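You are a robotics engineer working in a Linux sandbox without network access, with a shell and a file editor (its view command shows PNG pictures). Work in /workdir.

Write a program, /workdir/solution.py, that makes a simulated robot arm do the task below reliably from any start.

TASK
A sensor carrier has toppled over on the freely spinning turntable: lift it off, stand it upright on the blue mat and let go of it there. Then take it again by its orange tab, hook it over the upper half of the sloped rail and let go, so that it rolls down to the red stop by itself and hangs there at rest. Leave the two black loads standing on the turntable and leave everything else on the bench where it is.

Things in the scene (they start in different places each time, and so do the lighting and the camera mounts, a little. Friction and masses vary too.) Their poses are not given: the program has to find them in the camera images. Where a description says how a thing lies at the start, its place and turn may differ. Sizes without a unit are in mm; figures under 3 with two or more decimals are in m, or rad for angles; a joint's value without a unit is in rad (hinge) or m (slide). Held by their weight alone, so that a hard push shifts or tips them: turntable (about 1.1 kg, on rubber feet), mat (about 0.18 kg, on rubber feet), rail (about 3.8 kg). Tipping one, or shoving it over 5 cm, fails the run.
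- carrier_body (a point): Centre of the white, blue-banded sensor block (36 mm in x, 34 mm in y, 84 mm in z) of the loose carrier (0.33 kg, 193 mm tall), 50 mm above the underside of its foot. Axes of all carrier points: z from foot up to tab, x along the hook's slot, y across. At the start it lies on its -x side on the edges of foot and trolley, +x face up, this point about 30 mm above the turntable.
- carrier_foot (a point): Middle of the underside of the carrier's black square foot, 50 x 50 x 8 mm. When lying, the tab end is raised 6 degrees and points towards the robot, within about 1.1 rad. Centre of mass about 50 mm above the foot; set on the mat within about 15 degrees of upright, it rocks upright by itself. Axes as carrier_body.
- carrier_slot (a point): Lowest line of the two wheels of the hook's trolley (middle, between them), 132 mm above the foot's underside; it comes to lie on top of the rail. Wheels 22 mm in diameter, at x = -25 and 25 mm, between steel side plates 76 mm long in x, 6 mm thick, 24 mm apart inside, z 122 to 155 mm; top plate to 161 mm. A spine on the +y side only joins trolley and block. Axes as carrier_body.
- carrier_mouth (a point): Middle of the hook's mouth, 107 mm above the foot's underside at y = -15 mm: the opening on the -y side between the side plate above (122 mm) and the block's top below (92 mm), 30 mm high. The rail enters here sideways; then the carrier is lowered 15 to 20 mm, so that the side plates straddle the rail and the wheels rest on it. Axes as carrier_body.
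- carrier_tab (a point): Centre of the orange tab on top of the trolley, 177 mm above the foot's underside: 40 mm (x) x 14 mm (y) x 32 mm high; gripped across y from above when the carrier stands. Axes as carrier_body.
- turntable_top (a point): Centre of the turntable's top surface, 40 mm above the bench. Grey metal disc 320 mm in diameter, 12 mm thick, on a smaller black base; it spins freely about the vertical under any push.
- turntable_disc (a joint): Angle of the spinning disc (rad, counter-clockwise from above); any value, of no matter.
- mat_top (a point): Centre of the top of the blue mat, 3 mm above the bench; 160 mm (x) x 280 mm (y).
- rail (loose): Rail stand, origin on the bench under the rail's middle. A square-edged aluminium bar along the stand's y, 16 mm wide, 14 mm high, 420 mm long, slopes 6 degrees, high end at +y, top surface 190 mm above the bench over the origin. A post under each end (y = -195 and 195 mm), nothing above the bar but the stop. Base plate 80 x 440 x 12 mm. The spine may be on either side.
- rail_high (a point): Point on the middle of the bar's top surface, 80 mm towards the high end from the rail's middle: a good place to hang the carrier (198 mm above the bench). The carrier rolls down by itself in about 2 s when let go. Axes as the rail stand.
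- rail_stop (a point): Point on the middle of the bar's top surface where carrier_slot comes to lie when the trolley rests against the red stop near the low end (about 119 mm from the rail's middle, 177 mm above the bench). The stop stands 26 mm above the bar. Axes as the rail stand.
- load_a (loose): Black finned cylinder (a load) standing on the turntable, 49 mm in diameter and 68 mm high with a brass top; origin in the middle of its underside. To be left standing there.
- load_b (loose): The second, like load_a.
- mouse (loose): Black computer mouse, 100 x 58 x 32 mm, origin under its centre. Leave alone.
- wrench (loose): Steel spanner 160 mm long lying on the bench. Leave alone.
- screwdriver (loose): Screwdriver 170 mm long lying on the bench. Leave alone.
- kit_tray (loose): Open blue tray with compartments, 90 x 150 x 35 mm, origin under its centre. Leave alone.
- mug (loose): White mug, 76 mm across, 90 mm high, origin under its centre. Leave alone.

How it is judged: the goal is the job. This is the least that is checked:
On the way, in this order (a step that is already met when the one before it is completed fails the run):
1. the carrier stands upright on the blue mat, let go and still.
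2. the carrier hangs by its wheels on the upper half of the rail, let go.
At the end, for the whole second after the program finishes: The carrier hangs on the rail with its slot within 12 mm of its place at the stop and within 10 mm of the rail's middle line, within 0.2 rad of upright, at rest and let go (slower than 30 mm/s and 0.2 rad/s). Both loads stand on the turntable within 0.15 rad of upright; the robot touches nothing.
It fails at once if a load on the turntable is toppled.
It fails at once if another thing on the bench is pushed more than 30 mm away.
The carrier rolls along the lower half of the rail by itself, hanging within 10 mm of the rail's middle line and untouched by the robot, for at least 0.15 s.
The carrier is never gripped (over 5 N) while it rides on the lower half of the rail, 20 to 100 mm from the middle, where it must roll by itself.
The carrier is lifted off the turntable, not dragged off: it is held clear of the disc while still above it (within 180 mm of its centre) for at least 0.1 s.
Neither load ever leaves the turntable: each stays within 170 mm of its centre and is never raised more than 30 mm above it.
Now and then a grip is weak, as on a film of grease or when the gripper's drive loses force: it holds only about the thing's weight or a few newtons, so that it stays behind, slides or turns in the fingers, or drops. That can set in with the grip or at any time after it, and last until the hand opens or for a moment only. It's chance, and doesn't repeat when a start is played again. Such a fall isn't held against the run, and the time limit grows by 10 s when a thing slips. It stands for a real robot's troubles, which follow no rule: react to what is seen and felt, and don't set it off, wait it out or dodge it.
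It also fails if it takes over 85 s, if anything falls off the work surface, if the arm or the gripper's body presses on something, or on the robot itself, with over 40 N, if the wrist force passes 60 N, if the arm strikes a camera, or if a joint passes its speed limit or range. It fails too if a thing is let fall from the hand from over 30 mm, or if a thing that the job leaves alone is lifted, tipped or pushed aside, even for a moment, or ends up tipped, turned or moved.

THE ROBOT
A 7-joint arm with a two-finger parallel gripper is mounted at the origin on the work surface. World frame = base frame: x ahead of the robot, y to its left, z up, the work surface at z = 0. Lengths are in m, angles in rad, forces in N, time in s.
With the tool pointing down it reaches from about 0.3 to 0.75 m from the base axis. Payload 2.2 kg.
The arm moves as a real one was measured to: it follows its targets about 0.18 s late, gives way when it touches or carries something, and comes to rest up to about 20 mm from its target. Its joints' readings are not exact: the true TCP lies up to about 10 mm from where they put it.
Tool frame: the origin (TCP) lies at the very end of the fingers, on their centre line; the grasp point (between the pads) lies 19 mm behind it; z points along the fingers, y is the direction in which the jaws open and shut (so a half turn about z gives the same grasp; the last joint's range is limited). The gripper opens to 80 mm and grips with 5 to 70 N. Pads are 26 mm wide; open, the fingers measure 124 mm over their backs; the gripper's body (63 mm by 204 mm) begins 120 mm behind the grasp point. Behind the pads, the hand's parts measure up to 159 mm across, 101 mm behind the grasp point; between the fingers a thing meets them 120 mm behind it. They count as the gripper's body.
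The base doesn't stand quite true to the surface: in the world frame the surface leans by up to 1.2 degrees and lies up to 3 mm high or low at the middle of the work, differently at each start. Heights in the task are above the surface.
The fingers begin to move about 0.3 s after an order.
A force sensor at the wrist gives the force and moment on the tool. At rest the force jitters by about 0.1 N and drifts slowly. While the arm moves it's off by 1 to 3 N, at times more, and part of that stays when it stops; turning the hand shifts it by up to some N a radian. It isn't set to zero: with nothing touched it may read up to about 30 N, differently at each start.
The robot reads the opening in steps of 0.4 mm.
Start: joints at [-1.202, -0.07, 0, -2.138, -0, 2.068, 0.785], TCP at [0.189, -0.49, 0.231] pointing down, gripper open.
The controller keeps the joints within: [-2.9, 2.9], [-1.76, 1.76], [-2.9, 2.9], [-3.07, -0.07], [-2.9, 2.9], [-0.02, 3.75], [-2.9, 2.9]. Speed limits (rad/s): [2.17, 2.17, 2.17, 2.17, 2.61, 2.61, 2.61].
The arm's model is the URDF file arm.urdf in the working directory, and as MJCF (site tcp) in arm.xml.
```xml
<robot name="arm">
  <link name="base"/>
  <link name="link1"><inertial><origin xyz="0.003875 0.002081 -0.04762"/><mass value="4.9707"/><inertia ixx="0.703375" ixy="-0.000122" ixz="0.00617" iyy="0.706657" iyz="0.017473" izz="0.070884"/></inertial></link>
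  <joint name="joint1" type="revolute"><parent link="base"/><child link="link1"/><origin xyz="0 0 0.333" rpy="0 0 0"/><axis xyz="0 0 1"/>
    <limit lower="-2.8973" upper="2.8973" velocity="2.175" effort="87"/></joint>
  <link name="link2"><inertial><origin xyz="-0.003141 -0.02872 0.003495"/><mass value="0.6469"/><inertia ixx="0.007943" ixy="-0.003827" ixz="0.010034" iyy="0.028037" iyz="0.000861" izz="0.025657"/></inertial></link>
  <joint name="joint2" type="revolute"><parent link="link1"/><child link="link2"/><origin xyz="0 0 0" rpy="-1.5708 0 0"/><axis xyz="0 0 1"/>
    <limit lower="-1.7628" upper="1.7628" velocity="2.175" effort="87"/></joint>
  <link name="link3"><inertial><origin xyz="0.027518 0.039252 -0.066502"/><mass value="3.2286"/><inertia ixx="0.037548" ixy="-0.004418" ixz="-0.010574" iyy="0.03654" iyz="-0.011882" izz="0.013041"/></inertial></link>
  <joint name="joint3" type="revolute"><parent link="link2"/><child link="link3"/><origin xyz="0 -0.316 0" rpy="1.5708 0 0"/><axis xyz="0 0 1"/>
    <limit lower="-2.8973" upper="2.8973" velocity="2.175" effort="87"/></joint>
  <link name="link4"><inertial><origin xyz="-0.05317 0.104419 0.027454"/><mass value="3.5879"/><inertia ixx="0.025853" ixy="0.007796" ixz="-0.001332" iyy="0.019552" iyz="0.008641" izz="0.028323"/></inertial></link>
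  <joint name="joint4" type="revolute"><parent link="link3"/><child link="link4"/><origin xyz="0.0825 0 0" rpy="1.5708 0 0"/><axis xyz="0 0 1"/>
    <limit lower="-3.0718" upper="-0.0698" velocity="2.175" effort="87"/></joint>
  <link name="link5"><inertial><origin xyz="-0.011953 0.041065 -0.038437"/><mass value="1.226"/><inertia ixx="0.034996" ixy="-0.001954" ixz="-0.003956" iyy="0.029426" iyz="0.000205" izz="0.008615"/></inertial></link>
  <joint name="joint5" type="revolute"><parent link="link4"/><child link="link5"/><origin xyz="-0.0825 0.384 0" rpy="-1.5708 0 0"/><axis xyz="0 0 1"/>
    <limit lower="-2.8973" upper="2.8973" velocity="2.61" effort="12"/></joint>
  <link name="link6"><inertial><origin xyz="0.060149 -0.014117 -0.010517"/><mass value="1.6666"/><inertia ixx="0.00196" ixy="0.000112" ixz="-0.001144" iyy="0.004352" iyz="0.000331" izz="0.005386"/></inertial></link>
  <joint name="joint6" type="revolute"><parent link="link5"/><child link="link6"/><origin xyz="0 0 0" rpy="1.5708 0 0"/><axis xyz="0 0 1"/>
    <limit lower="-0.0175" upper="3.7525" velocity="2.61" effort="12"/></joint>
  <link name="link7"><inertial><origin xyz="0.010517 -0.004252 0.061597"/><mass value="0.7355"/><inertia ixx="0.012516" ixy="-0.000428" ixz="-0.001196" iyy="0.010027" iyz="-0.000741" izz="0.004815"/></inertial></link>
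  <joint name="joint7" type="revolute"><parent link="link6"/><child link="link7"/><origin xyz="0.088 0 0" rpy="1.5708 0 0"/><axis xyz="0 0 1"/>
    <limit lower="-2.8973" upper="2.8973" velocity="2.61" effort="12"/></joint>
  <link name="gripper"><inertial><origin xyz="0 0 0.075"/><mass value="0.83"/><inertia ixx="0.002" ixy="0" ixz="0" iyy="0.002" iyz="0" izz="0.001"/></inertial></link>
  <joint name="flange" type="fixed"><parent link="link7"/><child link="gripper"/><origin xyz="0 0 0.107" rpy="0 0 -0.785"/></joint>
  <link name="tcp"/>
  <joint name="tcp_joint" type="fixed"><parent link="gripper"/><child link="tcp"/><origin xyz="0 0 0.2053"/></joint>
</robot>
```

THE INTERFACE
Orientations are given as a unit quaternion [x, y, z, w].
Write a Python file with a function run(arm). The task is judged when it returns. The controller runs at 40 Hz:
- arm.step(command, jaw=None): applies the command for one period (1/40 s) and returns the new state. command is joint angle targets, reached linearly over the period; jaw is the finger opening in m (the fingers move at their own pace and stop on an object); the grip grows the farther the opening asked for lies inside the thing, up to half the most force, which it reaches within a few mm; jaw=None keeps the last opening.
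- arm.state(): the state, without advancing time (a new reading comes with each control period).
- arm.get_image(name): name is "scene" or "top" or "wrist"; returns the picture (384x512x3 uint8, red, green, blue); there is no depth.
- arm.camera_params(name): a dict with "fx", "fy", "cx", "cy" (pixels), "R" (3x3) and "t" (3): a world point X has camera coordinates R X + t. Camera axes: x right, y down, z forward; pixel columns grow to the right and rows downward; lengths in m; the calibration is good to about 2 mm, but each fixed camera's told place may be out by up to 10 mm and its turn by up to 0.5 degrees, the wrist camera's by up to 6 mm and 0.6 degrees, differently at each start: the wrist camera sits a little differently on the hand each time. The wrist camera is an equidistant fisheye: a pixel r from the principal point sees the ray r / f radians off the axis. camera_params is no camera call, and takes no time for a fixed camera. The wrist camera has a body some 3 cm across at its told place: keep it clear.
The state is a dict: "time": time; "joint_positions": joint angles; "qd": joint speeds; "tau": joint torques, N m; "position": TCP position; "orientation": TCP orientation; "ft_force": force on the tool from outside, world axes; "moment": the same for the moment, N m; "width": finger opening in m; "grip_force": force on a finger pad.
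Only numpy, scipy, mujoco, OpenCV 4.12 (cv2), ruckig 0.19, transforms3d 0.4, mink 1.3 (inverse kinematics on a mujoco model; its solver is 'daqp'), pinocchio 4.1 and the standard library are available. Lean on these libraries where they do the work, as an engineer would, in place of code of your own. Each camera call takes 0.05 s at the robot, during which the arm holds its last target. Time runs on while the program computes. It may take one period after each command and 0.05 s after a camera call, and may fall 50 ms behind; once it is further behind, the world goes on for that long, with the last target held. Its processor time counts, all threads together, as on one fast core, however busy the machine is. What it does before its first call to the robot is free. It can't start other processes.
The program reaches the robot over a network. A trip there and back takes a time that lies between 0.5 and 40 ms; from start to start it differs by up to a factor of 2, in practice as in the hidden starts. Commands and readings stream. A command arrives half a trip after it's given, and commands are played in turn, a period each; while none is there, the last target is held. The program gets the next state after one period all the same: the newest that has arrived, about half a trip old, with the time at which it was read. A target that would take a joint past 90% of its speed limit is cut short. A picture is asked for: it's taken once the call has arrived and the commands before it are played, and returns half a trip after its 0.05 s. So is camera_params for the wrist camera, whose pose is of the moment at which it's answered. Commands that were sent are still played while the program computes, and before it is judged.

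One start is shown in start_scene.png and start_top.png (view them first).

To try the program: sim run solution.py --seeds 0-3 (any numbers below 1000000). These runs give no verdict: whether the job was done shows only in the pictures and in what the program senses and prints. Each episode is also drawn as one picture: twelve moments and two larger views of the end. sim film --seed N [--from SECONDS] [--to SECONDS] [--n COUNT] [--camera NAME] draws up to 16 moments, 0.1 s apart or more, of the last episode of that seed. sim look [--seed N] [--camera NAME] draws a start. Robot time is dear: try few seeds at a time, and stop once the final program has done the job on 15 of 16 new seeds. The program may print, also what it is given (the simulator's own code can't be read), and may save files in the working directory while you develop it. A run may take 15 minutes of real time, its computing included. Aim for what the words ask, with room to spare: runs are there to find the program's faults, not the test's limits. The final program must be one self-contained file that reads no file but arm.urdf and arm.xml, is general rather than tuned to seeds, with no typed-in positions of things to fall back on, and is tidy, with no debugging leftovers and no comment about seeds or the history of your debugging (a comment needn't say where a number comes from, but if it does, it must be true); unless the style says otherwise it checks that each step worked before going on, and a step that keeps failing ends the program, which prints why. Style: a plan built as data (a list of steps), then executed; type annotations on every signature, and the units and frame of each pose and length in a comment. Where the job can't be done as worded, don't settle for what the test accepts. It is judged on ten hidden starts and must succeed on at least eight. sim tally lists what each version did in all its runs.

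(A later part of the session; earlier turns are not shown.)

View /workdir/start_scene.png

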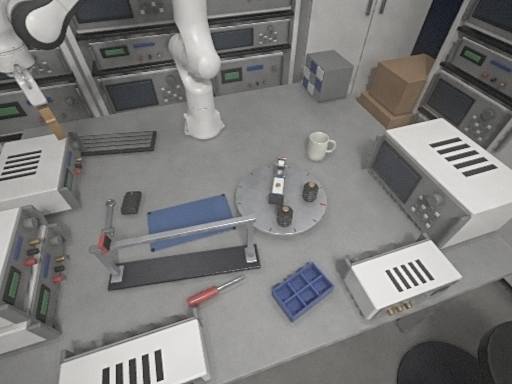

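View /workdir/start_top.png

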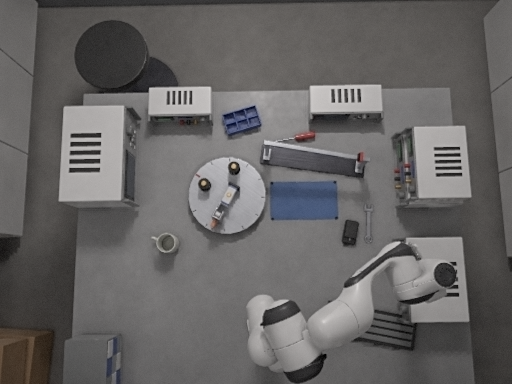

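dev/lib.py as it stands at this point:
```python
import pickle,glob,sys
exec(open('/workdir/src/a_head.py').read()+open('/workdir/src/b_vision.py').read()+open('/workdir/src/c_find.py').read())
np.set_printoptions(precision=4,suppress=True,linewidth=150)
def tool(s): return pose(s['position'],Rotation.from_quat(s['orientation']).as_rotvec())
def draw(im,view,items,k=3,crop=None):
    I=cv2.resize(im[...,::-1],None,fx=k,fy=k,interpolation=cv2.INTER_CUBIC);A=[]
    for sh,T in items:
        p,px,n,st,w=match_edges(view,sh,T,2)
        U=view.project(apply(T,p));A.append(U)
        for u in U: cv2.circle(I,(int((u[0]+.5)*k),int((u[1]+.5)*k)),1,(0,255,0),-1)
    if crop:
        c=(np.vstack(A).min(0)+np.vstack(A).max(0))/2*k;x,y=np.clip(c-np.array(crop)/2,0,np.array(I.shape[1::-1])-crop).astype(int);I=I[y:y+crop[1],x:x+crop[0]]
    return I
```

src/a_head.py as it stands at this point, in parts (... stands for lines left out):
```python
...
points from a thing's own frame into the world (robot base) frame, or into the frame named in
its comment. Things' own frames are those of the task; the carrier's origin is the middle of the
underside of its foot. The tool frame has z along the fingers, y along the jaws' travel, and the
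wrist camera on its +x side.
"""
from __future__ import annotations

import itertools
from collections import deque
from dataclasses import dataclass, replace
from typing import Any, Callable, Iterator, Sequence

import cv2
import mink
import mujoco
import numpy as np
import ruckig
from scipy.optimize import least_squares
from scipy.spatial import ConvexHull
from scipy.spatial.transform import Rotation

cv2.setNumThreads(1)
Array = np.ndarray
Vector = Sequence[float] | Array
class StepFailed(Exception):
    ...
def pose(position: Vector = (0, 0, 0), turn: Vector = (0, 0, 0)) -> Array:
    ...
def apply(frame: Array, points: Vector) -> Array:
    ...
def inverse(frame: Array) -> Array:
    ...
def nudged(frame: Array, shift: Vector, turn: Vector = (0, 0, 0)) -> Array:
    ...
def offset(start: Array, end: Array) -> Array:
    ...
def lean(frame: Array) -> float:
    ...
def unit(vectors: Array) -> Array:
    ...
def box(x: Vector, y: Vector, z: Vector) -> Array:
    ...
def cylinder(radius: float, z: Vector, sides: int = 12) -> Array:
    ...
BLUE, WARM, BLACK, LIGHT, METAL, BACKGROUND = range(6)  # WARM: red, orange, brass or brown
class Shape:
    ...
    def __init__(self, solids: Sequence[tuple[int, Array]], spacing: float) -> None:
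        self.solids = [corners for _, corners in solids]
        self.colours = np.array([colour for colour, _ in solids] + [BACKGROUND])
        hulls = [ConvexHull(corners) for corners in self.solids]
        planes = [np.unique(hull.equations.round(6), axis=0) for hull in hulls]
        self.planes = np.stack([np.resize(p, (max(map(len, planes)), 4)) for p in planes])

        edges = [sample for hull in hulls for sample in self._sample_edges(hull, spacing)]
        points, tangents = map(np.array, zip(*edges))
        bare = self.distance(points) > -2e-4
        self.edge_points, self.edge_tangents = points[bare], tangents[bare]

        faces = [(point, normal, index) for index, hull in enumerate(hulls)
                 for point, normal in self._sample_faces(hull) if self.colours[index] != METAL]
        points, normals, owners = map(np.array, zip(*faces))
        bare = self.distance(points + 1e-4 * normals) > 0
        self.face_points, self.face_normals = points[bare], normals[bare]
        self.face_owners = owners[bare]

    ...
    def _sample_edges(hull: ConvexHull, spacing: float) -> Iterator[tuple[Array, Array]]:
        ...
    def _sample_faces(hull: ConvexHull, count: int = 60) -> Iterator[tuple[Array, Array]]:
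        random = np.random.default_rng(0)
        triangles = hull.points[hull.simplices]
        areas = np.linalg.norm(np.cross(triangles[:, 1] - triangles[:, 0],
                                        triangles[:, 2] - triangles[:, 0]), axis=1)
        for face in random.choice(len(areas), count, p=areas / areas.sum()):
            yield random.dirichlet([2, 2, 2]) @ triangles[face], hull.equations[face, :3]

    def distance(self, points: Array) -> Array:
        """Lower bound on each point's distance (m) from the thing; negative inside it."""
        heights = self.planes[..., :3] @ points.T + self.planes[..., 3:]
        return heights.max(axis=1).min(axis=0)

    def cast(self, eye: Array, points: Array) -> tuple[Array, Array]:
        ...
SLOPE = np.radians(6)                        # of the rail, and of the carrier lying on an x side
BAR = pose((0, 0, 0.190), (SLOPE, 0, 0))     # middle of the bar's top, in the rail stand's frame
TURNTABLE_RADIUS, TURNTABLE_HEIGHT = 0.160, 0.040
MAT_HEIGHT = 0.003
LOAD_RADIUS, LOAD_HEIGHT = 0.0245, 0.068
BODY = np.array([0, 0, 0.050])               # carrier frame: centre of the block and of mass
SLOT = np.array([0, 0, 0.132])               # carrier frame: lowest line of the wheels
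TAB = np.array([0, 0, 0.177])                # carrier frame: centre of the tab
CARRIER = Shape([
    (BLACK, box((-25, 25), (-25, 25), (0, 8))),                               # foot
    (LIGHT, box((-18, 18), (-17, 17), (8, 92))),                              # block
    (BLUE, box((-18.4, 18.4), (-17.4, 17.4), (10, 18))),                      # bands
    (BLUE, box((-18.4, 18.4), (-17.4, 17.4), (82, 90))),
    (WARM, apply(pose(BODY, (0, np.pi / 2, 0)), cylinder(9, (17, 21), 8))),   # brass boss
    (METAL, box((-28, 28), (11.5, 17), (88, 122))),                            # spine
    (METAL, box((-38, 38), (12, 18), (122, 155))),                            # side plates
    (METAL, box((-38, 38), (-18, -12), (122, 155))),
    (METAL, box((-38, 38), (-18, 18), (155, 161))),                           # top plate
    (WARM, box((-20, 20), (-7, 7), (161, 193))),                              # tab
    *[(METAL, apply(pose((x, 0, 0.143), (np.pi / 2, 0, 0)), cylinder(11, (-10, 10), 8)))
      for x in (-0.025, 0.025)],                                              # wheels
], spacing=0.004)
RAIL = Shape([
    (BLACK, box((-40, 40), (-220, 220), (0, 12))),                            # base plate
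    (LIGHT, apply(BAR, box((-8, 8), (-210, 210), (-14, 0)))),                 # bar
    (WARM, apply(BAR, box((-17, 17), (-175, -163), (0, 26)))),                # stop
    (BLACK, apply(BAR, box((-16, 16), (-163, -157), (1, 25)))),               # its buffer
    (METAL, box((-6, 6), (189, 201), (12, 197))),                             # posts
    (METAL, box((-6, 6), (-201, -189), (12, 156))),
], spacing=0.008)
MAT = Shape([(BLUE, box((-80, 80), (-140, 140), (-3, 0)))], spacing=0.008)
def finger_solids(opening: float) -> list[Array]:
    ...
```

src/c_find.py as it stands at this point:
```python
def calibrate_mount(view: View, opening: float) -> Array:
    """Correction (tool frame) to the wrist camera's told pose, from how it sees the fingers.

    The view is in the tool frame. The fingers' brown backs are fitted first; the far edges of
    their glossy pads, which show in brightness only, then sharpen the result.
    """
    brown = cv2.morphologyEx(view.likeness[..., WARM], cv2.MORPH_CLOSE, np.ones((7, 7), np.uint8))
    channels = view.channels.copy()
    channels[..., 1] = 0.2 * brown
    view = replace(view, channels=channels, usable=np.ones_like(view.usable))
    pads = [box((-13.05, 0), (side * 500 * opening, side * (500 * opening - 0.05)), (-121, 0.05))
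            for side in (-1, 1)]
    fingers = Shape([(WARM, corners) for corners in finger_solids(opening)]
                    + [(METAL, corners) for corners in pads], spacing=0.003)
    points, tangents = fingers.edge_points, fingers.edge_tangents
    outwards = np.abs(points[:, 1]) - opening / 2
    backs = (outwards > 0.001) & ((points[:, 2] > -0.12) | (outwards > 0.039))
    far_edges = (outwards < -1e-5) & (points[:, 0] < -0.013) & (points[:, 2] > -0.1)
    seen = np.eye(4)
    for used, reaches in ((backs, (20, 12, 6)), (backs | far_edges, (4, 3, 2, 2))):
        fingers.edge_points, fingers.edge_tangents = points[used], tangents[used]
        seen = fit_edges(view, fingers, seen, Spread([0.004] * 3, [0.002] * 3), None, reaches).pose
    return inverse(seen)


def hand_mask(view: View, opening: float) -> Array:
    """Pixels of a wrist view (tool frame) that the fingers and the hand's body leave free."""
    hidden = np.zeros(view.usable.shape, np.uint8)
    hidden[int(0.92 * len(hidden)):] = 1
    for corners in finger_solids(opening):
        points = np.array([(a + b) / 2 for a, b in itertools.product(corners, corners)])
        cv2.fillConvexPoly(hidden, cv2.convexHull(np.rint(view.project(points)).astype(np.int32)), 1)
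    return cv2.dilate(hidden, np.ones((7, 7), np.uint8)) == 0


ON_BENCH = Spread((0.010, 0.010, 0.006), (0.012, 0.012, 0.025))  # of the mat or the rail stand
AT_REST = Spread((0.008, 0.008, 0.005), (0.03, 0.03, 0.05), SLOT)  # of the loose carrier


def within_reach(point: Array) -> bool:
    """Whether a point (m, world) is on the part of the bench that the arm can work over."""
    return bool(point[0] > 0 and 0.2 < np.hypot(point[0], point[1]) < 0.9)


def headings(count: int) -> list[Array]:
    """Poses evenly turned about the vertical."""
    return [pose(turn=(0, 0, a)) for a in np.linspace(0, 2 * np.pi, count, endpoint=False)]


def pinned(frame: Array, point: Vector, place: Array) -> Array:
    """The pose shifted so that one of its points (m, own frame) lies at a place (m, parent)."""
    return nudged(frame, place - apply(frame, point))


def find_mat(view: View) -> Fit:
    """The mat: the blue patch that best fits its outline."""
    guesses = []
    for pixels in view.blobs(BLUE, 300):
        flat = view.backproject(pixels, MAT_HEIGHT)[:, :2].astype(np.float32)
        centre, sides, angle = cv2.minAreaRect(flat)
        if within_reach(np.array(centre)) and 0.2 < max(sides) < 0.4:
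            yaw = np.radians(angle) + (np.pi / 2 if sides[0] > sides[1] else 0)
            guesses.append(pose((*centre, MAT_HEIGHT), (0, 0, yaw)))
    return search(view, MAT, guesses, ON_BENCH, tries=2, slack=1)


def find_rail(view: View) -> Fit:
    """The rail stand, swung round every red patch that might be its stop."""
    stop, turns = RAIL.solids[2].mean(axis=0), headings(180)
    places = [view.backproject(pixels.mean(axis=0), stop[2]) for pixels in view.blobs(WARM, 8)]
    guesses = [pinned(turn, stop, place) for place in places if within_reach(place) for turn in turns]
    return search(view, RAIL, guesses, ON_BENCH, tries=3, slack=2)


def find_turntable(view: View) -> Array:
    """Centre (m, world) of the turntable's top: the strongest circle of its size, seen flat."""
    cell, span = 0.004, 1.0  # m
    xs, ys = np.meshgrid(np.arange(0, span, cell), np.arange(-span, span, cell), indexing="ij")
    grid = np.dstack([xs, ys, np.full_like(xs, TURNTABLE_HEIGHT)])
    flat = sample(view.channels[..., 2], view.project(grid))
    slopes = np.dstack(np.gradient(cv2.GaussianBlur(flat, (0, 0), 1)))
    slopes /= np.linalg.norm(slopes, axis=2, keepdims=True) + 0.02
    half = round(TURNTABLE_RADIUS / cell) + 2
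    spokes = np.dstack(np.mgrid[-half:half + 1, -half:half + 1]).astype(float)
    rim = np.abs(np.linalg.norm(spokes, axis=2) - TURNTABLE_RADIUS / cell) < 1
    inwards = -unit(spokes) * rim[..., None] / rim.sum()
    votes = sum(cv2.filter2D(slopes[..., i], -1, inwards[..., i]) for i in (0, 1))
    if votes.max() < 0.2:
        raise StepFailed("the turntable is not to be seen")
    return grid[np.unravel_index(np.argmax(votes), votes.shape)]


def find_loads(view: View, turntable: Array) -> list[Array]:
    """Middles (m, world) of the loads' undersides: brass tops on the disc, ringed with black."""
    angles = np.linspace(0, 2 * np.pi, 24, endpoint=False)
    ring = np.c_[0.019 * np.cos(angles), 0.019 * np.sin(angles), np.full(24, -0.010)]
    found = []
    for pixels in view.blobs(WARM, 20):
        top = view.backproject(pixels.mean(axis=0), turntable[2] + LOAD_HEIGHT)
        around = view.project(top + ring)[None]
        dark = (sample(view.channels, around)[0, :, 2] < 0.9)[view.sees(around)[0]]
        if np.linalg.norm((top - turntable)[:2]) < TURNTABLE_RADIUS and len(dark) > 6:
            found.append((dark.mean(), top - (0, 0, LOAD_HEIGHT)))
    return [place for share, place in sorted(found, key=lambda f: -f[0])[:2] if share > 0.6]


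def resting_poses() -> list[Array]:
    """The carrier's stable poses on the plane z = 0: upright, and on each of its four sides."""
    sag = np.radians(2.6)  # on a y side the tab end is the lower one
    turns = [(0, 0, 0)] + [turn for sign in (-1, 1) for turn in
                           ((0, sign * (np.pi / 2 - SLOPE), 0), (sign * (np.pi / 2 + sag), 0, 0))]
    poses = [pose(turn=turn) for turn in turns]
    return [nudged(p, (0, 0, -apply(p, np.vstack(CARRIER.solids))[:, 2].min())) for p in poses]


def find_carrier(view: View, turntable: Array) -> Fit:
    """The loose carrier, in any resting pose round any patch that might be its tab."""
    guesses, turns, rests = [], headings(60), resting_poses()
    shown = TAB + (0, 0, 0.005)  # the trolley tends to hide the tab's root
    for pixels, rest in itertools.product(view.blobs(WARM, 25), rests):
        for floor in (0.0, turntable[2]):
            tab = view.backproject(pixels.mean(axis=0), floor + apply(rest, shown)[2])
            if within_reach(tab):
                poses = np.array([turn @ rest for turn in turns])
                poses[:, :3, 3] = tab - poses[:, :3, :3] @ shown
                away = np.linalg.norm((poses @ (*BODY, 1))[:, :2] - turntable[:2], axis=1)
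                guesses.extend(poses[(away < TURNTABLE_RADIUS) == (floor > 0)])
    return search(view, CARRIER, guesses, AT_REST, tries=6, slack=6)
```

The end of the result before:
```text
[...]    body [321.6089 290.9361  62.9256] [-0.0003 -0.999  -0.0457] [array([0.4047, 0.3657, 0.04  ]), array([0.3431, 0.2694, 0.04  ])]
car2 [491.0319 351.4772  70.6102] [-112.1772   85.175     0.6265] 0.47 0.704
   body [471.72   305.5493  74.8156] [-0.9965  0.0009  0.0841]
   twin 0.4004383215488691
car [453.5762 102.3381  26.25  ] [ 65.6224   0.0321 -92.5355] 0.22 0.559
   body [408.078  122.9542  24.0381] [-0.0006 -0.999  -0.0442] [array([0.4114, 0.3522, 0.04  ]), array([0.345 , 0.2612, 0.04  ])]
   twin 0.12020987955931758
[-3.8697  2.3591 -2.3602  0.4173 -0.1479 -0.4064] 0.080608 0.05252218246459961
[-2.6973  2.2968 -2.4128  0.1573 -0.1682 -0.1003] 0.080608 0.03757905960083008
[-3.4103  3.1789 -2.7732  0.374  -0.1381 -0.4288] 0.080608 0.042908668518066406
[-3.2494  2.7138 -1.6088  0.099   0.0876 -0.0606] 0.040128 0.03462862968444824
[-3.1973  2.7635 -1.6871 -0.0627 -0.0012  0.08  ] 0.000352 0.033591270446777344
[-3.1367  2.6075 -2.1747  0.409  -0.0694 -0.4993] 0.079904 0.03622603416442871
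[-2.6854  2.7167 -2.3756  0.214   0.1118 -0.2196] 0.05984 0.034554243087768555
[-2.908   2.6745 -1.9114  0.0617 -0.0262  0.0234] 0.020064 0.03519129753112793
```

```bash
cd /workdir; python - <<'E'
s=open('src/a_head.py').read()
s=s.replace('''        edges = [sample for hull in hulls for sample in self._sample_edges(hull, spacing)]
        points, tangents = map(np.array, zip(*edges))
        bare = self.distance(points) > -2e-4
        self.edge_points, self.edge_tangents = points[bare], tangents[bare]
''','''        edges = [(point, tangent, index) for index, hull in enumerate(hulls)
                 for point, tangent in self._sample_edges(hull, spacing)]
        points, tangents, owners = map(np.array, zip(*edges))
        bare = self.distance(points) > -2e-4
        self.edge_points, self.edge_tangents = points[bare], tangents[bare]
        self.edge_owners = owners[bare]
''')
s=s.replace('''    def distance(self''','''    def with_edges(self, kept: Array) -> Shape:
        """The same thing with only some of its edge samples."""
        part = copy.copy(self)
        part.edge_points, part.edge_tangents = self.edge_points[kept], self.edge_tangents[kept]
        part.edge_owners = self.edge_owners[kept]
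        return part

    def distance(self''')
s=s.replace("import itertools\n","import copy\nimport itertools\n")
s=s.replace("from scipy.optimize","from scipy.interpolate import CubicSpline\nfrom scipy.optimize")
s=s.replace("RAIL = Shape([","CARRIER_LOPSIDED = CARRIER.with_edges(np.isin(CARRIER.edge_owners, (4, 5)))    # boss and spine\nRAIL = Shape([")
open('src/a_head.py','w').write(s)
s=open('src/c_find.py').read()
s=s.replace("    points, tangents = fingers.edge_points, fingers.edge_tangents\n","    points = fingers.edge_points\n")
s=s.replace('''        fingers.edge_points, fingers.edge_tangents = points[used], tangents[used]
        seen = fit_edges(view, fingers, seen, Spread([0.004] * 3, [0.002] * 3), None, reaches).pose
''','''        seen = fit_edges(view, fingers.with_edges(used), seen, Spread([0.005] * 3, [0.005] * 3),
                         reaches=reaches).pose
''')
s=s.replace('''    return search(view, CARRIER, guesses, AT_REST, tries=6, slack=6)
''','''    fit = search(view, CARRIER, guesses, AT_REST, tries=5, slack=6)
    return replace(fit, pose=right_way_round(view, fit.pose))
''')
s=s.replace('''def find_carrier''','''def right_way_round(view: View, carrier: Array) -> Array:
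    """The carrier's pose or its half turn about z, whichever has boss and spine where they show."""
    def evidence(guess: Array) -> float:
        points, pixels, _, strength, weights = match_edges(view, CARRIER_LOPSIDED, guess, 4)
        misses = np.linalg.norm(view.project(apply(guess, points)) - pixels, axis=1)
        return float(weights @ (strength * np.exp(-misses ** 2 / 2) - 0.3))

    return max((carrier, carrier @ pose(turn=(0, 0, np.pi))), key=evidence)


def find_carrier''')
open('src/c_find.py','w').write(s)
E
cat > src/d_motion.py <<'E'
# ------------------------------------------------------------------------------------ motion

PERIOD = 1 / 40
NEUTRAL = np.array([0, 0, 0, -2.1, 0, 2.1, 0.785])  # rad: elbow up, hand down, mid-range
GRASP_POINT = np.array([0, 0, -0.019])              # m, tool frame


class Kinematics:
    """Forward and inverse kinematics of the arm; joints in rad, tool poses in the world."""

    def __init__(self) -> None:
        self.model = mujoco.MjModel.from_xml_path("arm.xml")
        self.model.jnt_range += np.array([0.12, -0.12])
        self.configuration = mink.Configuration(self.model)
        self.reach = mink.FrameTask("tcp", "site", position_cost=1.0, orientation_cost=0.3)
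        self.posture = mink.PostureTask(self.model, cost=[.002, .002, .006, .002, .002, .002, .0005])
        self.posture.set_target(NEUTRAL)
        self.limits = [mink.ConfigurationLimit(self.model)]

    def tool(self, joints: Array) -> Array:
        self.configuration.update(joints)
        return self.configuration.get_transform_frame_to_world("tcp", "site").as_matrix()

    def jacobian_and_inertia(self, joints: Array) -> tuple[Array, Array]:
        """The tool's Jacobian (tool axes) and the arm's mass matrix."""
        self.configuration.update(joints)
        return (self.configuration.get_frame_jacobian("tcp", "site"),
                self.configuration.get_inertia_matrix())

    def solve(self, tool: Array, near: Array, settled: bool = True) -> Array | None:
        """Joints for a tool pose, or None. Unless settled, the elbow stays as it is in near."""
        self.configuration.update(np.clip(near, *self.model.jnt_range.T))
        self.posture.set_target(NEUTRAL if settled else near)
        self.reach.set_target(mink.SE3.from_matrix(tool))
        for _ in range(30):
            step = mink.solve_ik(self.configuration, [self.reach, self.posture], 1.0, "daqp",
                                 damping=1e-5, limits=self.limits)
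            self.configuration.integrate_inplace(step / max(1, np.abs(step).max() / 0.5), 1.0)
            if np.abs(step).max() < 0.003:
                break
        error = self.reach.compute_error(self.configuration)
        if np.linalg.norm(error[:3]) > 0.001 or np.linalg.norm(error[3:]) > 0.01:
            return None
        return self.configuration.q

    def solve_freely(self, tool: Array, near: Array) -> Array | None:
        """As solve, but the last joint may go round the other way."""
        start = NEUTRAL.copy()
        start[0] = np.arctan2(tool[1, 3], tool[0, 3])
        twist = offset(np.eye(4), inverse(self.tool(start)) @ tool)[5]
        start[6] += twist
        turns = sorted(start[6] + np.array([0, -2, 2]) * np.pi, key=lambda a: abs(a - near[6]))
        solutions = (self.solve(tool, np.r_[start[:6], turn]) for turn in turns if abs(turn) < 3.5)
        return next((joints for joints in solutions if joints is not None), None)

    def line(self, start: Array, end: Array) -> Array | None:
        """Joint path from joints start that takes the tool straight to the pose end, or None."""
        origin = self.tool(start)
        change = offset(origin, end)
        count = 2 + int(np.linalg.norm(change[:3]) / 0.025 + np.linalg.norm(change[3:]) / 0.15)
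        path = [start]
        for share in np.arange(1, count + 1) / count:
            joints = self.solve(nudged(origin, share * change[:3], share * change[3:]), path[-1], False)
            if joints is None:
                return None
            path.append(joints)
        return np.array(path)


class Clearance:
    """Distance between the arm, with what it holds, and the things round it."""

    def __init__(self, obstacles: Sequence[Array], opening: float, held: Array | None) -> None:
        """Obstacles are convex solids (m, world); held is the carrier's pose in the tool frame."""
        spec = mujoco.MjSpec.from_file("arm.xml")
        hand = [*finger_solids(opening),
                box((-20, 20), (-80, 80), (-139, -120)),          # finger mounts
                box((-32, 32), (-102, 102), (-206, -139)),        # gripper's body
                box((45, 92), (-32, 14), (-210, -168)),           # camera
                cylinder(52, (-370, -206))]                       # wrist
        if held is not None:
            hand += [apply(held, corners) for corners in CARRIER.solids]
        flange = pose(spec.site("tcp").pos)
        parts = [(spec.body("gripper"), apply(flange, corners)) for corners in hand]
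        parts += [(spec.body("link6"), cylinder(62, (-60, 60))),
                  (spec.body("link5"), cylinder(65, (-260, 0)) + (0, 0.04, 0))]
        parts += [(spec.worldbody, corners) for corners in obstacles]
        for index, (body, corners) in enumerate(parts):
            moving = int(index < len(parts) - len(obstacles))
            spec.add_mesh(name=str(index), uservert=corners.ravel())
            body.add_geom(type=mujoco.mjtGeom.mjGEOM_MESH, meshname=str(index), density=0,
                          contype=moving, conaffinity=1 - moving, margin=0.05 * moving)
        self.model = spec.compile()
        self.data = mujoco.MjData(self.model)

    def along(self, path: Array) -> float:
        """Least distance (m, counted up to 50 mm) on a path of joint positions."""
        least = 0.05
        for start, end in zip(path, path[1:] if len(path) > 1 else path):
            for joints in np.linspace(start, end, 2 + int(np.abs(end - start).max() / 0.03)):
                self.data.qpos[:] = joints
                mujoco.mj_kinematics(self.model, self.data)
                mujoco.mj_collision(self.model, self.data)
                least = self.data.contact.dist.min(initial=least)
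        return float(least)


class Robot:
    """The arm, its gripper and its cameras.

    The arm acts as a spring towards its target, with sticky joints. Each command is therefore
    led by the stretch that inertia, damping and friction will take, and trimmed by feedback.
    """
    JOINT_STIFFNESS = np.array([40, 30, 50, 25, 35, 25, 10])          # N m / rad
    JOINT_DAMPING = np.array([4, 6, 5, 5, 3, 2, 1])                   # N m s / rad
    TOOL_STIFFNESS = np.array([400, 400, 400, 15, 15, 15])            # N / m, N m / rad
    TOOL_DAMPING = np.array([37, 37, 37, 2, 2, 2])                    # N s / m, N m s / rad
    FRICTION = np.array([0.45, 0.8, 0.5, 0.75, 0.6, 0.45, 0.4])       # N m
    DELAY = 4                                                         # periods, command to reading
    JOINT_SPEED = np.array([0.9, 0.9, 0.9, 0.9, 1.2, 1.2, 1.5])       # rad / s
    BUMP = 18.0                                                       # N: ends any move

    def __init__(self, arm: Any, kinematics: Kinematics) -> None:
        self.arm, self.kinematics = arm, kinematics
        self.state = arm.state()
        self.target = np.array(self.state["joint_positions"])
        self.targets = deque([self.target] * (self.DELAY + 1), maxlen=self.DELAY + 1)
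        self.forces = deque([np.array(self.state["ft_force"])], maxlen=4)
        self.trim = np.zeros(7)
        self.jaw: float | None = None
        self.gripped: float | None = None    # m: the opening while something is held
        self.mount = np.eye(4)               # correction to the wrist camera's pose, tool frame

    @property
    def tool(self) -> Array:
        """The tool's pose as the joints' readings put it."""
        return pose(self.state["position"], Rotation.from_quat(self.state["orientation"]).as_rotvec())

    @property
    def force(self) -> Array:
        """Smoothed wrist force (N, world axes), its unknown bias included."""
        return np.mean(self.forces, axis=0)

    def tick(self, target: Array, speed: Vector = np.zeros(7),
             acceleration: Vector = np.zeros(7)) -> None:
        """Track a joint target (rad, rad/s, rad/s^2) for one control period."""
        self.target = target
        self.targets.append(target)
        error = np.clip(self.targets[0] - self.state["joint_positions"], -0.05, 0.05)
        self.trim += 2.0 * PERIOD * error / (1 + (np.abs(speed).max() / 0.3) ** 2)
        self.trim = np.clip(self.trim, -0.06, 0.06)
        jacobian, inertia = self.kinematics.jacobian_and_inertia(target)
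        stiffness = np.diag(self.JOINT_STIFFNESS) + jacobian.T * self.TOOL_STIFFNESS @ jacobian
        damping = np.diag(self.JOINT_DAMPING) + jacobian.T * self.TOOL_DAMPING @ jacobian
        torque = (inertia @ acceleration + damping @ speed
                  + self.FRICTION * np.tanh(np.divide(speed, 0.01) + error / 0.003))
        command = target + np.linalg.solve(stiffness, torque) + 0.45 * error + self.trim
        self.state = self.arm.step(command, self.jaw)
        self.forces.append(np.array(self.state["ft_force"]))
        if self.gripped is not None and self.state["width"] < self.gripped - 0.008:
            self.gripped = None
            raise StepFailed("the carrier slipped out of the fingers")

    def wait(self, seconds: float) -> None:
        for _ in range(round(seconds / PERIOD)):
            self.tick(self.target)

    def settle(self, tolerance: float = 0.002, patience: float = 0.8) -> None:
        """Hold the target until the tool is still and within tolerance (m), or patience (s) ends."""
        goal = self.kinematics.tool(self.target)
        self.wait(self.DELAY * PERIOD)
        for _ in range(round(patience / PERIOD)):
            error = offset(self.tool, goal)
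            if (np.linalg.norm(np.r_[error[:3], 0.1 * error[3:]]) < tolerance
                    and np.abs(self.state["qd"]).max() < 0.015):
                return
            self.tick(self.target)

    def ease_off(self) -> None:
        """Make the target where the arm is, so that it stops pushing."""
        self.target = np.array(self.state["joint_positions"])
        self.targets.extend([self.target] * len(self.targets))

    def follow(self, path: Array, tool_speed: float,
               until: Callable[[], bool] | None = None) -> bool:
        """Run smoothly along a joint path at up to tool_speed (m/s); True if until ended it."""
        shares = np.linspace(0, 1, len(path))
        curve = CubicSpline(shares, path)
        places = np.array([self.kinematics.tool(curve(s))[:3, 3] for s in np.linspace(0, 1, 6)])
        length = np.linalg.norm(np.diff(places, axis=0), axis=1).sum() + 1e-4
        slowest = (np.abs(curve(shares, 1)) / self.JOINT_SPEED).max() + 1e-4
        timing = ruckig.InputParameter(1)
        timing.target_position = [1.0]
        timing.max_velocity = [min(tool_speed / length, 1 / slowest)]
        timing.max_acceleration = [min(0.8 / length, 2.2 / slowest)]
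        timing.max_jerk = [5 * timing.max_acceleration[0]]
        trajectory = ruckig.Trajectory(1)
        ruckig.Ruckig(1).calculate(timing, trajectory)
        unloaded = self.force
        for time in np.arange(PERIOD, trajectory.duration + PERIOD, PERIOD):
            (s,), (rate,), (gain,) = trajectory.at_time(min(time, trajectory.duration))
            self.tick(curve(s), curve(s, 1) * rate, curve(s, 1) * gain + curve(s, 2) * rate ** 2)
            if until is not None and until():
                self.ease_off()
                return True
            if np.linalg.norm(self.force - unloaded) > self.BUMP:
                self.ease_off()
                raise StepFailed("the hand ran into something")
        return False

    def move(self, tool: Array, speed: float = 0.2, until: Callable[[], bool] | None = None) -> bool:
        """Take the tool straight to a pose at up to speed (m/s); True if until ended the move."""
        path = self.kinematics.line(self.target, tool)
        if path is None:
            raise StepFailed("a pose is out of the arm's reach")
        return self.follow(path, speed, until)

    def shift(self, shift: Vector, speed: float = 0.2) -> None:
        """Move the tool straight by a shift (m, world axes)."""
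        self.move(nudged(self.kinematics.tool(self.target), shift), speed)

    def touch(self, tool: Array, speed: float, threshold: float) -> bool:
        """Move towards a pose until something resists with threshold (N); True if it did."""
        direction, unloaded = unit(tool[:3, 3] - self.tool[:3, 3]), self.force
        return self.move(tool, speed, lambda: (unloaded - self.force) @ direction > threshold)

    def set_jaws(self, opening: float) -> float:
        """Order an opening (m), wait until the fingers stop, and return the opening they reach."""
        self.jaw, self.gripped = opening, None
        widths: deque[float] = deque(maxlen=6)
        for count in range(round(2.5 / PERIOD)):
            self.tick(self.target)
            widths.append(self.state["width"])
            if abs(widths[-1] - opening) < 0.002 or (count * PERIOD > 0.6 and np.ptp(widths) < 5e-4):
                break
        return widths[-1]

    def look_from_top(self) -> View:
        return View.of(self.arm.get_image("top"), self.arm.camera_params("top"), fisheye=False)

    def look(self) -> View:
        """A wrist view, in the world frame, once the arm is still."""
        self.settle(tolerance=0.02)
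        image, params = self.arm.get_image("wrist"), self.arm.camera_params("wrist")
        self.state = self.arm.state()
        view = View.of(image, params, fisheye=True).rebased(self.tool)
        view = replace(view, camera=self.mount @ view.camera)
        return replace(view, usable=hand_mask(view, self.state["width"]),
                       camera=self.tool @ view.camera)


E
cat > src/e_job.py <<'E'
# ----------------------------------------------------------------------------------- the job

UP = np.array([0, 0, 1.0])
GOOD_FIT = 0.25          # least quality of a fit that is believed
MARGIN = 0.015           # m kept from everything on free moves
STANDOFF = 0.075         # m behind a grasp, from where the last look is taken
HOOK_AT = 0.080          # m up the rail from its middle
ENTRY_LIFT = 0.018       # m from wheels to rail while the bar is in the middle of the mouth
ENTRY_GAP = 0.055        # m from the carrier's middle to the bar's before hooking
STOP_AT = -0.119         # m along the rail: the slot when the trolley rests against the stop
TIME_LIMIT = 85.0


@dataclass(frozen=True)
class Grasp:
    tool: Array      # pose of the tool in the carrier's frame
    width: float     # m across the part that is gripped
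    opening: float   # m between the fingers on the way in


@dataclass
class Job:
    """The robot and what it has found out; poses and places in the world frame."""
    robot: Robot
    turntable: Array = field(default_factory=lambda: np.zeros(3))    # m, centre of its top
    loads: list[Array] = field(default_factory=list)                 # m, middles of undersides
    mat: Array = field(default_factory=lambda: np.eye(4))
    rail: Array = field(default_factory=lambda: np.eye(4))
    carrier: Array = field(default_factory=lambda: np.eye(4))        # while it is loose
    held: Array | None = None        # the carrier's pose in the tool frame while it is gripped
    goal: Array = field(default_factory=lambda: np.eye(4))           # where it is to be put down
    has_stood: bool = False          # it has stood on the mat by itself

    def obstacles(self, with_carrier: bool) -> list[Array]:
        """Convex solids (m, world) of the things that the job deals with."""
        solids = [apply(self.rail, corners) for corners in RAIL.solids]
        solids.append(cylinder(1000 * TURNTABLE_RADIUS, (-40, 0), 24) + self.turntable)
        solids += [cylinder(1000 * LOAD_RADIUS, (0, 1000 * LOAD_HEIGHT)) + p for p in self.loads]
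        solids.append(box((-1000, 1000), (-1000, 1000), (-50, 0)))
        if with_carrier:
            solids += [apply(self.carrier, corners) for corners in CARRIER.solids]
        return solids

    def on_mat(self) -> bool:
        foot = apply(inverse(self.mat), self.carrier[:3, 3])
        return bool(abs(foot[0]) < 0.06 and abs(foot[1]) < 0.12)


def believed(fit: Fit, name: str) -> Array:
    if fit.quality < GOOD_FIT:
        raise StepFailed(f"the {name} is not to be seen (fit quality {fit.quality:.2f})")
    return fit.pose


def frame(position: Vector, x_axis: Array, z_axis: Array) -> Array:
    """Pose from a position (m) and two perpendicular unit axes, all in the parent frame."""
    result = pose(position)
    result[:3, :3] = np.column_stack([x_axis, np.cross(z_axis, x_axis), z_axis])
    return result


def backed_off(tool: Array, distance: float = STANDOFF) -> Array:
    """A tool pose drawn back along the fingers by a distance (m)."""
    return tool @ pose((0, 0, -distance))


def travel(job: Job, tool: Array, joints: Array | None = None, with_carrier: bool = True) -> None:
    """Take the tool to a pose, rising at either end as far as is needed to keep clear."""
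    robot, kinematics = job.robot, job.robot.kinematics
    joints = kinematics.solve_freely(tool, robot.target) if joints is None else joints
    if joints is None:
        raise StepFailed("a pose is out of the arm's reach")
    opening = max(robot.state["width"], robot.jaw or 0)
    room = Clearance(job.obstacles(with_carrier and job.held is None), opening, job.held)
    needed = min(MARGIN, room.along(np.array([robot.target])) - 0.003,
                 room.along(np.array([joints])) - 0.003)
    rises = (0, 0.04, 0.08, 0.13, 0.2)
    start = kinematics.tool(robot.target)
    for out, back in sorted(itertools.product(rises, rises), key=lambda r: (min(r) > 0, sum(r))):
        leave = kinematics.line(robot.target, nudged(start, out * UP)) if out else [robot.target]
        arrive = kinematics.line(joints, nudged(tool, back * UP)) if back else [joints]
        if leave is None or arrive is None:
            continue
        if room.along(np.vstack([leave, arrive[::-1]])) >= needed:
            for leg in (leave, [leave[-1], arrive[-1]], arrive[::-1]):
                if len(leg) > 1:
                    robot.follow(np.array(leg), 0.45)
            return
    raise StepFailed("there is no clear way to the next pose")


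def look_down_on(job: Job, place: Array, height: float) -> View:
    """A wrist view of a place (m, world), with the fingertips at a height (m) above the bench."""
    outwards = unit(place * (1, 1, 0))
    reach = np.clip(np.linalg.norm(place[:2]) - 0.04, 0.35, 0.62)
    travel(job, frame(reach * outwards + height * UP, outwards, -UP), with_carrier=False)
    return job.robot.look()


def tab_grasps() -> list[Grasp]:
    """From above, the fingertips 6 mm short of the top plate; camera to either side."""
    return [Grasp(frame((0, 0, 0.167), np.array([side, 0, 0]), -UP), 0.014, 0.05) for side in (1, -1)]


def body_grasps(carrier: Array) -> list[Grasp]:
    """Across the block of the lying carrier, leaning in from the tab end, best first.

    The lean lets the hand stay above the bench both while the carrier lies and while it stands.
    """
    axis = int(np.argmax(np.abs(carrier[2, :2])))
    top = np.eye(3)[axis] * np.sign(carrier[2, axis])
    height = apply(carrier, BODY)[2] - apply(carrier, np.vstack(CARRIER.solids))[:, 2].min()
    grasps = []
    for degrees, side in ((40, 1), (40, -1), (30, 1), (30, -1), (20, -1), (0, 1), (0, -1)):
        cos, sin = np.cos(np.radians(degrees)), np.sin(np.radians(degrees))
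        along = -(top * cos + UP * sin)
        above = max(0.002, 0.008 + 0.019 * cos + 0.013 * sin - height)  # fingertips 8 mm clear
        tip = BODY - 0.003 * UP + above * top - GRASP_POINT[2] * along
        grasps.append(Grasp(frame(tip, side * (top * sin - UP * cos), along),
                            (0.034, 0.038)[axis], 0.06))
    return grasps


def plan_putting_down(job: Job, held: Array, rests: Sequence[Array],
                      near: Array) -> tuple[Array, Array] | None:
    """The handiest way to bring the held carrier (tool frame) to one of rests on the mat.

    Rests are poses on the plane z = 0. Returns the carrier's goal and the joints above it.
    """
    kinematics, room = job.robot.kinematics, Clearance(job.obstacles(False)[:-1], 0.06, held)
    away = unit((job.mat - job.rail)[:3, 3] @ job.mat[:3, 0] * job.mat[:3, 0])
    options = []
    for rest in rests:
        goal = nudged(rest, job.mat[:3, 3] + 0.02 * away - apply(rest, BODY) * (1, 1, 0))
        tool = goal @ inverse(held)
        joints = kinematics.solve_freely(nudged(tool, 0.03 * UP), near)
        if joints is None:
            continue
        paths = [kinematics.line(joints, end) for end in (tool, backed_off(tool))]
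        if all(path is not None for path in paths) and (gap := room.along(paths[0])) > MARGIN:
            cost = (np.abs((joints - near) / Robot.JOINT_SPEED).max()
                    + 0.3 * np.linalg.norm((joints - NEUTRAL)[:6]) - 15 * gap)
            options.append((cost, goal, joints))
    return min(options, key=lambda option: option[0])[1:] if options else None


def choose_grasp(job: Job, grasps: Sequence[Grasp]) -> Iterator[tuple[Grasp, Array]]:
    """Those grasps that the hand can get at, each with the joints at its standoff."""
    kinematics = job.robot.kinematics
    for grasp in grasps:
        tool = job.carrier @ grasp.tool
        joints = kinematics.solve_freely(backed_off(tool), job.robot.target)
        path = None if joints is None else kinematics.line(joints, tool)
        if path is None:
            continue
        for opening in (grasp.opening, grasp.width + 0.014):
            if Clearance(job.obstacles(False), opening, None).along(path) > 0.003:
                yield replace(grasp, opening=opening), joints
                break


def take(job: Job, grasp: Grasp, joints: Array) -> None:
    """Go to the standoff, measure the carrier from close by, and close the fingers on it."""
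    robot = job.robot
    robot.jaw = grasp.opening
    travel(job, backed_off(job.carrier @ grasp.tool), joints)
    job.carrier = believed(track(robot.look(), CARRIER, job.carrier, AT_REST), "carrier")
    tool = job.carrier @ grasp.tool
    robot.move(backed_off(tool, 0.04))
    job.carrier = believed(track(robot.look(), CARRIER, job.carrier, JUST_SEEN), "carrier")
    robot.move(job.carrier @ grasp.tool, speed=0.08)
    robot.settle(tolerance=0.0015)
    job.held = inverse(robot.tool) @ job.carrier
    width = robot.set_jaws(0.0)
    if abs(width - grasp.width) > 0.005:
        raise StepFailed(f"the fingers closed to {1000 * width:.0f} mm")
    robot.gripped = width
    job.held = centred(job.held)


def centred(held: Array) -> Array:
    """The held carrier's pose (tool frame) once the jaws have squared and centred it."""
    pivot = apply(inverse(held), GRASP_POINT)
    across = np.round(held[1, :3])
    turn = Rotation.align_vectors([(0, 1, 0)], [held[:3, :3] @ across])[0].as_rotvec()
    square = pinned(nudged(held, (0, 0, 0), turn), pivot, GRASP_POINT)
    return nudged(square, (0, -square[1, 3], 0))


def check_hold(job: Job, view: View) -> float:
    """Measure anew how the carrier sits in the fingers; returns how far (m) it has moved there."""
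    pivot = apply(inverse(job.held), GRASP_POINT)
    local = view.rebased(job.robot.tool)
    fit = track(local, CARRIER, job.held, Spread((0.003, 0.0005, 0.003), (0.01, 0.04, 0.01), pivot))
    slid = track(local, CARRIER, job.held, Spread((0.01, 0.0005, 0.01), (0.01, 0.2, 0.01), pivot))
    held = believed(slid if slid.quality > 1.2 * fit.quality else fit, "carrier in the hand")
    moved = float(np.linalg.norm(apply(held, pivot) - GRASP_POINT))
    job.held = held
    return moved


def lift(job: Job, height: float) -> None:
    """Raise the carrier by a height (m) and make sure that it came along."""
    job.robot.shift(height * UP, speed=0.12)
    if (moved := check_hold(job, job.robot.look())) > 0.012:
        raise StepFailed(f"the carrier slid {1000 * moved:.0f} mm in the fingers")


def let_go(job: Job, opening: float) -> None:
    """Open the fingers (m) and draw them back."""
    job.robot.set_jaws(opening)
    if job.held is not None:
        job.carrier, job.held = job.robot.tool @ job.held, None
    job.robot.move(backed_off(job.robot.kinematics.tool(job.robot.target)))


def hanging(job: Job, along: float, side: float) -> Array:
    """The carrier's pose with its wheels on the bar, along (m) from its middle; x = side * up it."""
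    bar = job.rail @ BAR
    return pinned(frame((0, 0, 0), side * bar[:3, 1], bar[:3, 2]), SLOT, apply(bar, (0, along, 0)))


def hook_side(job: Job) -> float:
    """The side (see hanging) that turns the mouth away from the robot."""
    return float(np.sign(job.rail[:3, 0] @ job.rail[:3, 3]))


def hooking_tool(job: Job, gap: float, lift_by: float) -> Array:
    """Tool pose with the wheels lift_by (m) above the rail, and gap (m) short of it sideways."""
    return hanging(job, HOOK_AT, hook_side(job)) @ pose((0, gap, lift_by)) @ inverse(job.held)


# ------------------------------------------------------------------------------------- steps

def survey(job: Job) -> None:
    """Find the fixtures from above, calibrate the wrist camera, and measure them with it."""
    robot = job.robot
    top = robot.look_from_top()
    job.turntable = find_turntable(top)
    job.mat, job.rail = believed(find_mat(top), "mat"), believed(find_rail(top), "rail")
    robot.shift(0.06 * UP, speed=0.45)
    view = look_down_on(job, (job.mat[:3, 3] + job.rail[:3, 3]) / 2, 0.33)
    correction = calibrate_mount(view.rebased(robot.tool), robot.state["width"])
    robot.mount = correction @ robot.mount
    view = robot.look()
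    mat = believed(find_mat(view), "mat")
    error = (mat - job.mat)[:3, 3] * (1, 1, 0)  # of the top camera
    job.mat, job.turntable = mat, job.turntable + error
    job.rail = believed(track(view, RAIL, nudged(job.rail, error), ON_BENCH), "rail")
    job.carrier = pose(job.turntable)


def locate_carrier(job: Job) -> None:
    """Look for the loose carrier where it was last known, then round there."""
    job.robot.jaw = 0.08
    last = apply(job.carrier, BODY)
    for place, height in ((last, 0.27), (last * (0.8, 1, 1), 0.36), (job.mat[:3, 3], 0.36),
                          (job.turntable, 0.36)):
        view = look_down_on(job, place, height)
        if len(loads := find_loads(view, job.turntable)) >= len(job.loads):
            job.loads = loads
        fit = find_carrier(view, job.turntable)
        if fit.quality > GOOD_FIT:
            break
    job.carrier = believed(fit, "carrier")


def pick_up(job: Job) -> None:
    """Take the carrier with a grasp from which it can be stood on the mat, and lift it."""
    grasps = tab_grasps() if lean(job.carrier) < 0.3 else body_grasps(job.carrier)
    for grasp, joints in choose_grasp(job, grasps):
        if abs(grasp.tool[2, 2]) > 0.3 and plan_putting_down(job, inverse(grasp.tool),
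                                                             headings(8), joints):
            take(job, grasp, joints)
            lift(job, 0.04)
            return
    raise StepFailed("the hand cannot get at the carrier")


def carry_to_mat(job: Job) -> None:
    """Turn the carrier upright on the way to just above the mat."""
    plan = plan_putting_down(job, job.held, headings(12), job.robot.target)
    if plan is None:
        raise StepFailed("the carrier cannot be brought to the mat")
    job.goal, joints = plan
    travel(job, nudged(job.goal @ inverse(job.held), 0.03 * UP), joints)


def set_down(job: Job) -> None:
    """Lower the carrier until the mat bears it, let go, and see that it stands."""
    robot = job.robot
    check_hold(job, robot.look())
    tool = job.goal @ inverse(job.held)
    robot.move(nudged(tool, 0.012 * UP))
    robot.settle()
    if not robot.touch(nudged(tool, -0.025 * UP), speed=0.02, threshold=4.0):
        raise StepFailed("the carrier did not meet the mat")
    let_go(job, 0.07)
    job.carrier = believed(track(robot.look(), CARRIER, nudged(job.goal, (job.carrier - job.goal)[:3, 3]),
                                 JUST_SEEN), "carrier")
    if lean(job.carrier) > 0.1 or not job.on_mat():
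        raise StepFailed("the carrier does not stand on the mat")
    job.has_stood = True


def take_tab(job: Job) -> None:
    """Grip the standing carrier's tab, the way round that suits the rail, and lift it."""
    kinematics, options = job.robot.kinematics, []
    for grasp, joints in choose_grasp(job, tab_grasps()):
        hooked = kinematics.solve_freely(hanging(job, HOOK_AT, hook_side(job)) @ grasp.tool, joints)
        if hooked is not None:
            turning = abs(joints[6] - job.robot.target[6]) + abs(hooked[6] - joints[6])
            options.append((turning, grasp, joints))
    if not options:
        raise StepFailed("the hand cannot get at the tab")
    take(job, *min(options, key=lambda option: option[0])[1:])
    lift(job, 0.03)


def carry_to_rail(job: Job) -> None:
    """Bring the mouth beside the bar, and measure both in one picture."""
    travel(job, hooking_tool(job, ENTRY_GAP, ENTRY_LIFT))
    view = job.robot.look()
    check_hold(job, view)
    job.rail = believed(track(without_carrier(job, view), RAIL, job.rail, RAIL_SEEN), "rail")


def without_carrier(job: Job, view: View) -> View:
    """A wrist view with the held carrier masked out."""
    outline = view.project(apply(job.robot.tool @ job.held, CARRIER.edge_points))
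    hidden = cv2.fillConvexPoly(np.zeros(view.usable.shape, np.uint8),
                                cv2.convexHull(np.rint(outline).astype(np.int32)), 1)
    return replace(view, usable=view.usable & (cv2.dilate(hidden, np.ones((7, 7))) == 0))


def hook(job: Job) -> None:
    """Move the mouth over the bar and lower the wheels onto it."""
    robot = job.robot
    robot.move(hooking_tool(job, 0.036, ENTRY_LIFT))
    robot.settle()
    if robot.touch(hooking_tool(job, 0, ENTRY_LIFT), speed=0.035, threshold=5.0):
        raise StepFailed("the bar did not enter the mouth")
    robot.settle(tolerance=0.001)
    landed = robot.touch(hooking_tool(job, 0, -0.012), speed=0.02, threshold=4.0)
    robot.wait(0.15)
    above = apply(inverse(job.rail @ BAR) @ robot.tool @ job.held, SLOT)[2]
    if not landed or above > 0.006:
        raise StepFailed("the wheels did not come down on the bar")


def release(job: Job) -> None:
    """Let the carrier roll, and get out of its way."""
    let_go(job, 0.06)


def watch_it_roll(job: Job) -> None:
    """See that the carrier hangs at the stop and has come to rest."""
    robot, goal = job.robot, hanging(job, STOP_AT, hook_side(job))
    bar = job.rail @ BAR
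    robot.shift(-0.12 * bar[:3, 1] * (1, 1, 0) + 0.09 * goal[:3, 1])
    robot.wait(3)
    for _ in range(4):
        fit = track(robot.look(), CARRIER, goal, Spread([0.006] * 3, [0.05] * 3, SLOT))
        print("hang", fit.quality, 1000 * apply(inverse(bar) @ fit.pose, SLOT), offset(goal, fit.pose)[3:])
        robot.wait(0.3)


JUST_SEEN = Spread([0.004] * 3, [0.02, 0.02, 0.04], SLOT)
RAIL_SEEN = Spread([0.004, 0.004, 0.003], [0.008, 0.008, 0.012], (0, HOOK_AT, 0.19))


def run(arm: Any) -> None:
    job = Job(Robot(arm, Kinematics()))
    for step in (survey, locate_carrier, pick_up, carry_to_mat, set_down, take_tab, carry_to_rail,
                 hook, release, watch_it_roll):
        step(job)
        print(f"{job.robot.state['time']:5.1f} s  {step.__name__}")
E
sed -i 's/import dataclass, replace/import dataclass, field, replace/' src/a_head.py
cat > dev/rec.py <<'E'

# ---- development recorder
import pickle as _p, time as _t, traceback as _tb, sys as _sys
_run=run; _REC=dict(log=[],shots=[],fits=[])
class _Proxy:
    def __init__(s,a): s.a=a
    def state(s): return s.a.state()
    def step(s,c,j=None):
        r=s.a.step(c,j); _REC['log'].append((np.array(c),j,r,_sys._getframe(1).f_locals['target'])); return r
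    def get_image(s,n): s.im=s.a.get_image(n); return s.im
    def camera_params(s,n):
        c=s.a.camera_params(n); _REC['shots'].append((n,s.im,c,s.a.state())); return c
def _wrap(name):
    f=globals()[name]
    def g(view,*a,**k):
        r=f(view,*a,**k)
        who=_sys._getframe(1).f_code.co_name
        if who!='search':
            sh=a[0] if name=='track' else dict(find_mat=MAT,find_rail=RAIL,find_carrier=CARRIER)[name]
            sn='C' if sh is CARRIER else 'R' if sh is RAIL else 'M'
            _REC['fits'].append((len(_REC['shots'])-1,who,sn,view.camera,r.pose,r.quality,a[1] if name=='track' else None,a[2].__dict__ if name=='track' else None))
            piv=a[2].pivot if name=='track' else (0,0,0)
            d=np.r_[(apply(r.pose,piv)-apply(a[1],piv)),offset(a[1],r.pose)[3:]]*1000 if name=='track' else r.pose[:3,3]*1000
            print(f"      {who} {sn} q={r.quality:.2f}",np.round(d,1))
        return r
    globals()[name]=g
for _n in ('track','find_mat','find_rail','find_carrier'): _wrap(_n)
_touch=Robot.touch
def _t2(s,tool,*a,**k):
    r=_touch(s,tool,*a,**k); print('      touch',r,'short by',np.round((s.tool-tool)[:3,3]*1000,1)); return r
Robot.touch=_t2
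def run(arm):
    np.set_printoptions(precision=3,suppress=True,linewidth=150)
    try: _run(_Proxy(arm))
    except Exception: print(_tb.format_exc()[-700:])
    n=f'data/run_{int(_t.time()*1000)%10**9}.pkl'; _p.dump(_REC,open(n,'wb')); print(n)
E
cat > build.sh <<'E'
cd /workdir; cat src/[a-e]_*.py > solution.py; cat solution.py dev/rec.py > dev/recorded.py
E
sh build.sh; cat > dev/t5.py <<'E'
exec(open('solution.py').read())
import time
np.set_printoptions(precision=2,suppress=True,linewidth=150)
K=Kinematics()
class R: kinematics=K; target=np.array([.5,0,0,-2.1,0,2.1,.8])
for h in (-1.1,-.5,0,.5,1.1):
  for tt in ([.444,.28,.04],[.58,.17,.04]):
    job=Job(R(),np.array(tt),[],pose((.513,-.2,.003)),pose((.69,-.21,0)))
    job.carrier=pose(np.array(tt)+(.04,0,0),(0,0,h))@resting_poses()[1]
    t=time.time()
    for g,j in choose_grasp(job,body_grasps(job.carrier)):
        p=plan_putting_down(job,inverse(g.tool),headings(8),j)
        print(h,g.tool[:3,0],j,p and (p[0][:3,0],p[1]),round(time.time()-t,2))
        if p:break
E
python dev/t5.py
```

```text
-1.1 [ 0.64  0.   -0.77] [ 1.73  0.6  -0.93 -1.9  -0.09  2.05  2.78] (array([0., 1., 0.]), array([-0.02,  0.3 , -0.03, -2.31, -1.19,  2.18,  0.12])) 0.04
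-1.1 [ 0.64  0.   -0.77] [ 0.99  0.48 -0.41 -1.83 -0.48  2.13  2.78] (array([0., 1., 0.]), array([-0.02,  0.3 , -0.03, -2.31, -1.19,  2.18,  0.12])) 0.04
-0.5 [ 0.64  0.   -0.77] [-0.75 -0.55  1.65 -2.47 -0.07  2.6   2.29] (array([-0., -1.,  0.]), array([-0.69,  0.64, -0.02, -1.72,  0.63,  1.67,  1.35])) 0.04
-0.5 [ 0.64  0.   -0.77] [ 0.47  0.13  0.04 -2.33 -1.02  2.55  2.64] (array([-0., -1.,  0.]), array([-0.69,  0.64, -0.02, -1.72,  0.63,  1.67,  1.35])) 0.04
0 [-0.64 -0.    0.77] [ 0.59 -0.16  0.08 -2.7  -1.25  2.78 -0.55] (array([-0., -1.,  0.]), array([-0.7 ,  0.64, -0.01, -1.72,  0.63,  1.67, -1.79])) 0.05
0 [ 0.64  0.   -0.77] [ 0.2   0.03  0.02 -2.51 -1.39  3.02  2.36] (array([0., 1., 0.]), array([-0.02,  0.3 , -0.03, -2.31, -1.19,  2.18,  0.12])) 0.04
0.5 [ 0.64  0.   -0.77] [ 0.1  -0.2   0.32 -2.95 -0.43  3.38  1.17] (array([0., 1., 0.]), array([-0.02,  0.3 , -0.03, -2.31, -1.19,  2.18,  0.12])) 0.04
0.5 [ 0.64  0.   -0.77] [ 0.31  0.03  0.03 -2.51  1.42  3.05 -0.77] (array([-0., -1.,  0.]), array([-0.69,  0.64, -0.02, -1.72,  0.63,  1.67,  1.35])) 0.04
1.1 [ 0.64  0.   -0.77] [ 0.33 -0.15  0.03 -2.68  1.22  2.72 -1.06] (array([-0., -1.,  0.]), array([-0.69,  0.64, -0.02, -1.72,  0.63,  1.67,  1.35])) 0.04
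1.1 [ 0.64  0.   -0.77] [-0.01  0.15  0.01 -2.29  0.97  2.5  -1.09] (array([-0., -1.,  0.]), array([-0.69,  0.64, -0.02, -1.72,  0.63,  1.67,  1.35])) 0.04
```

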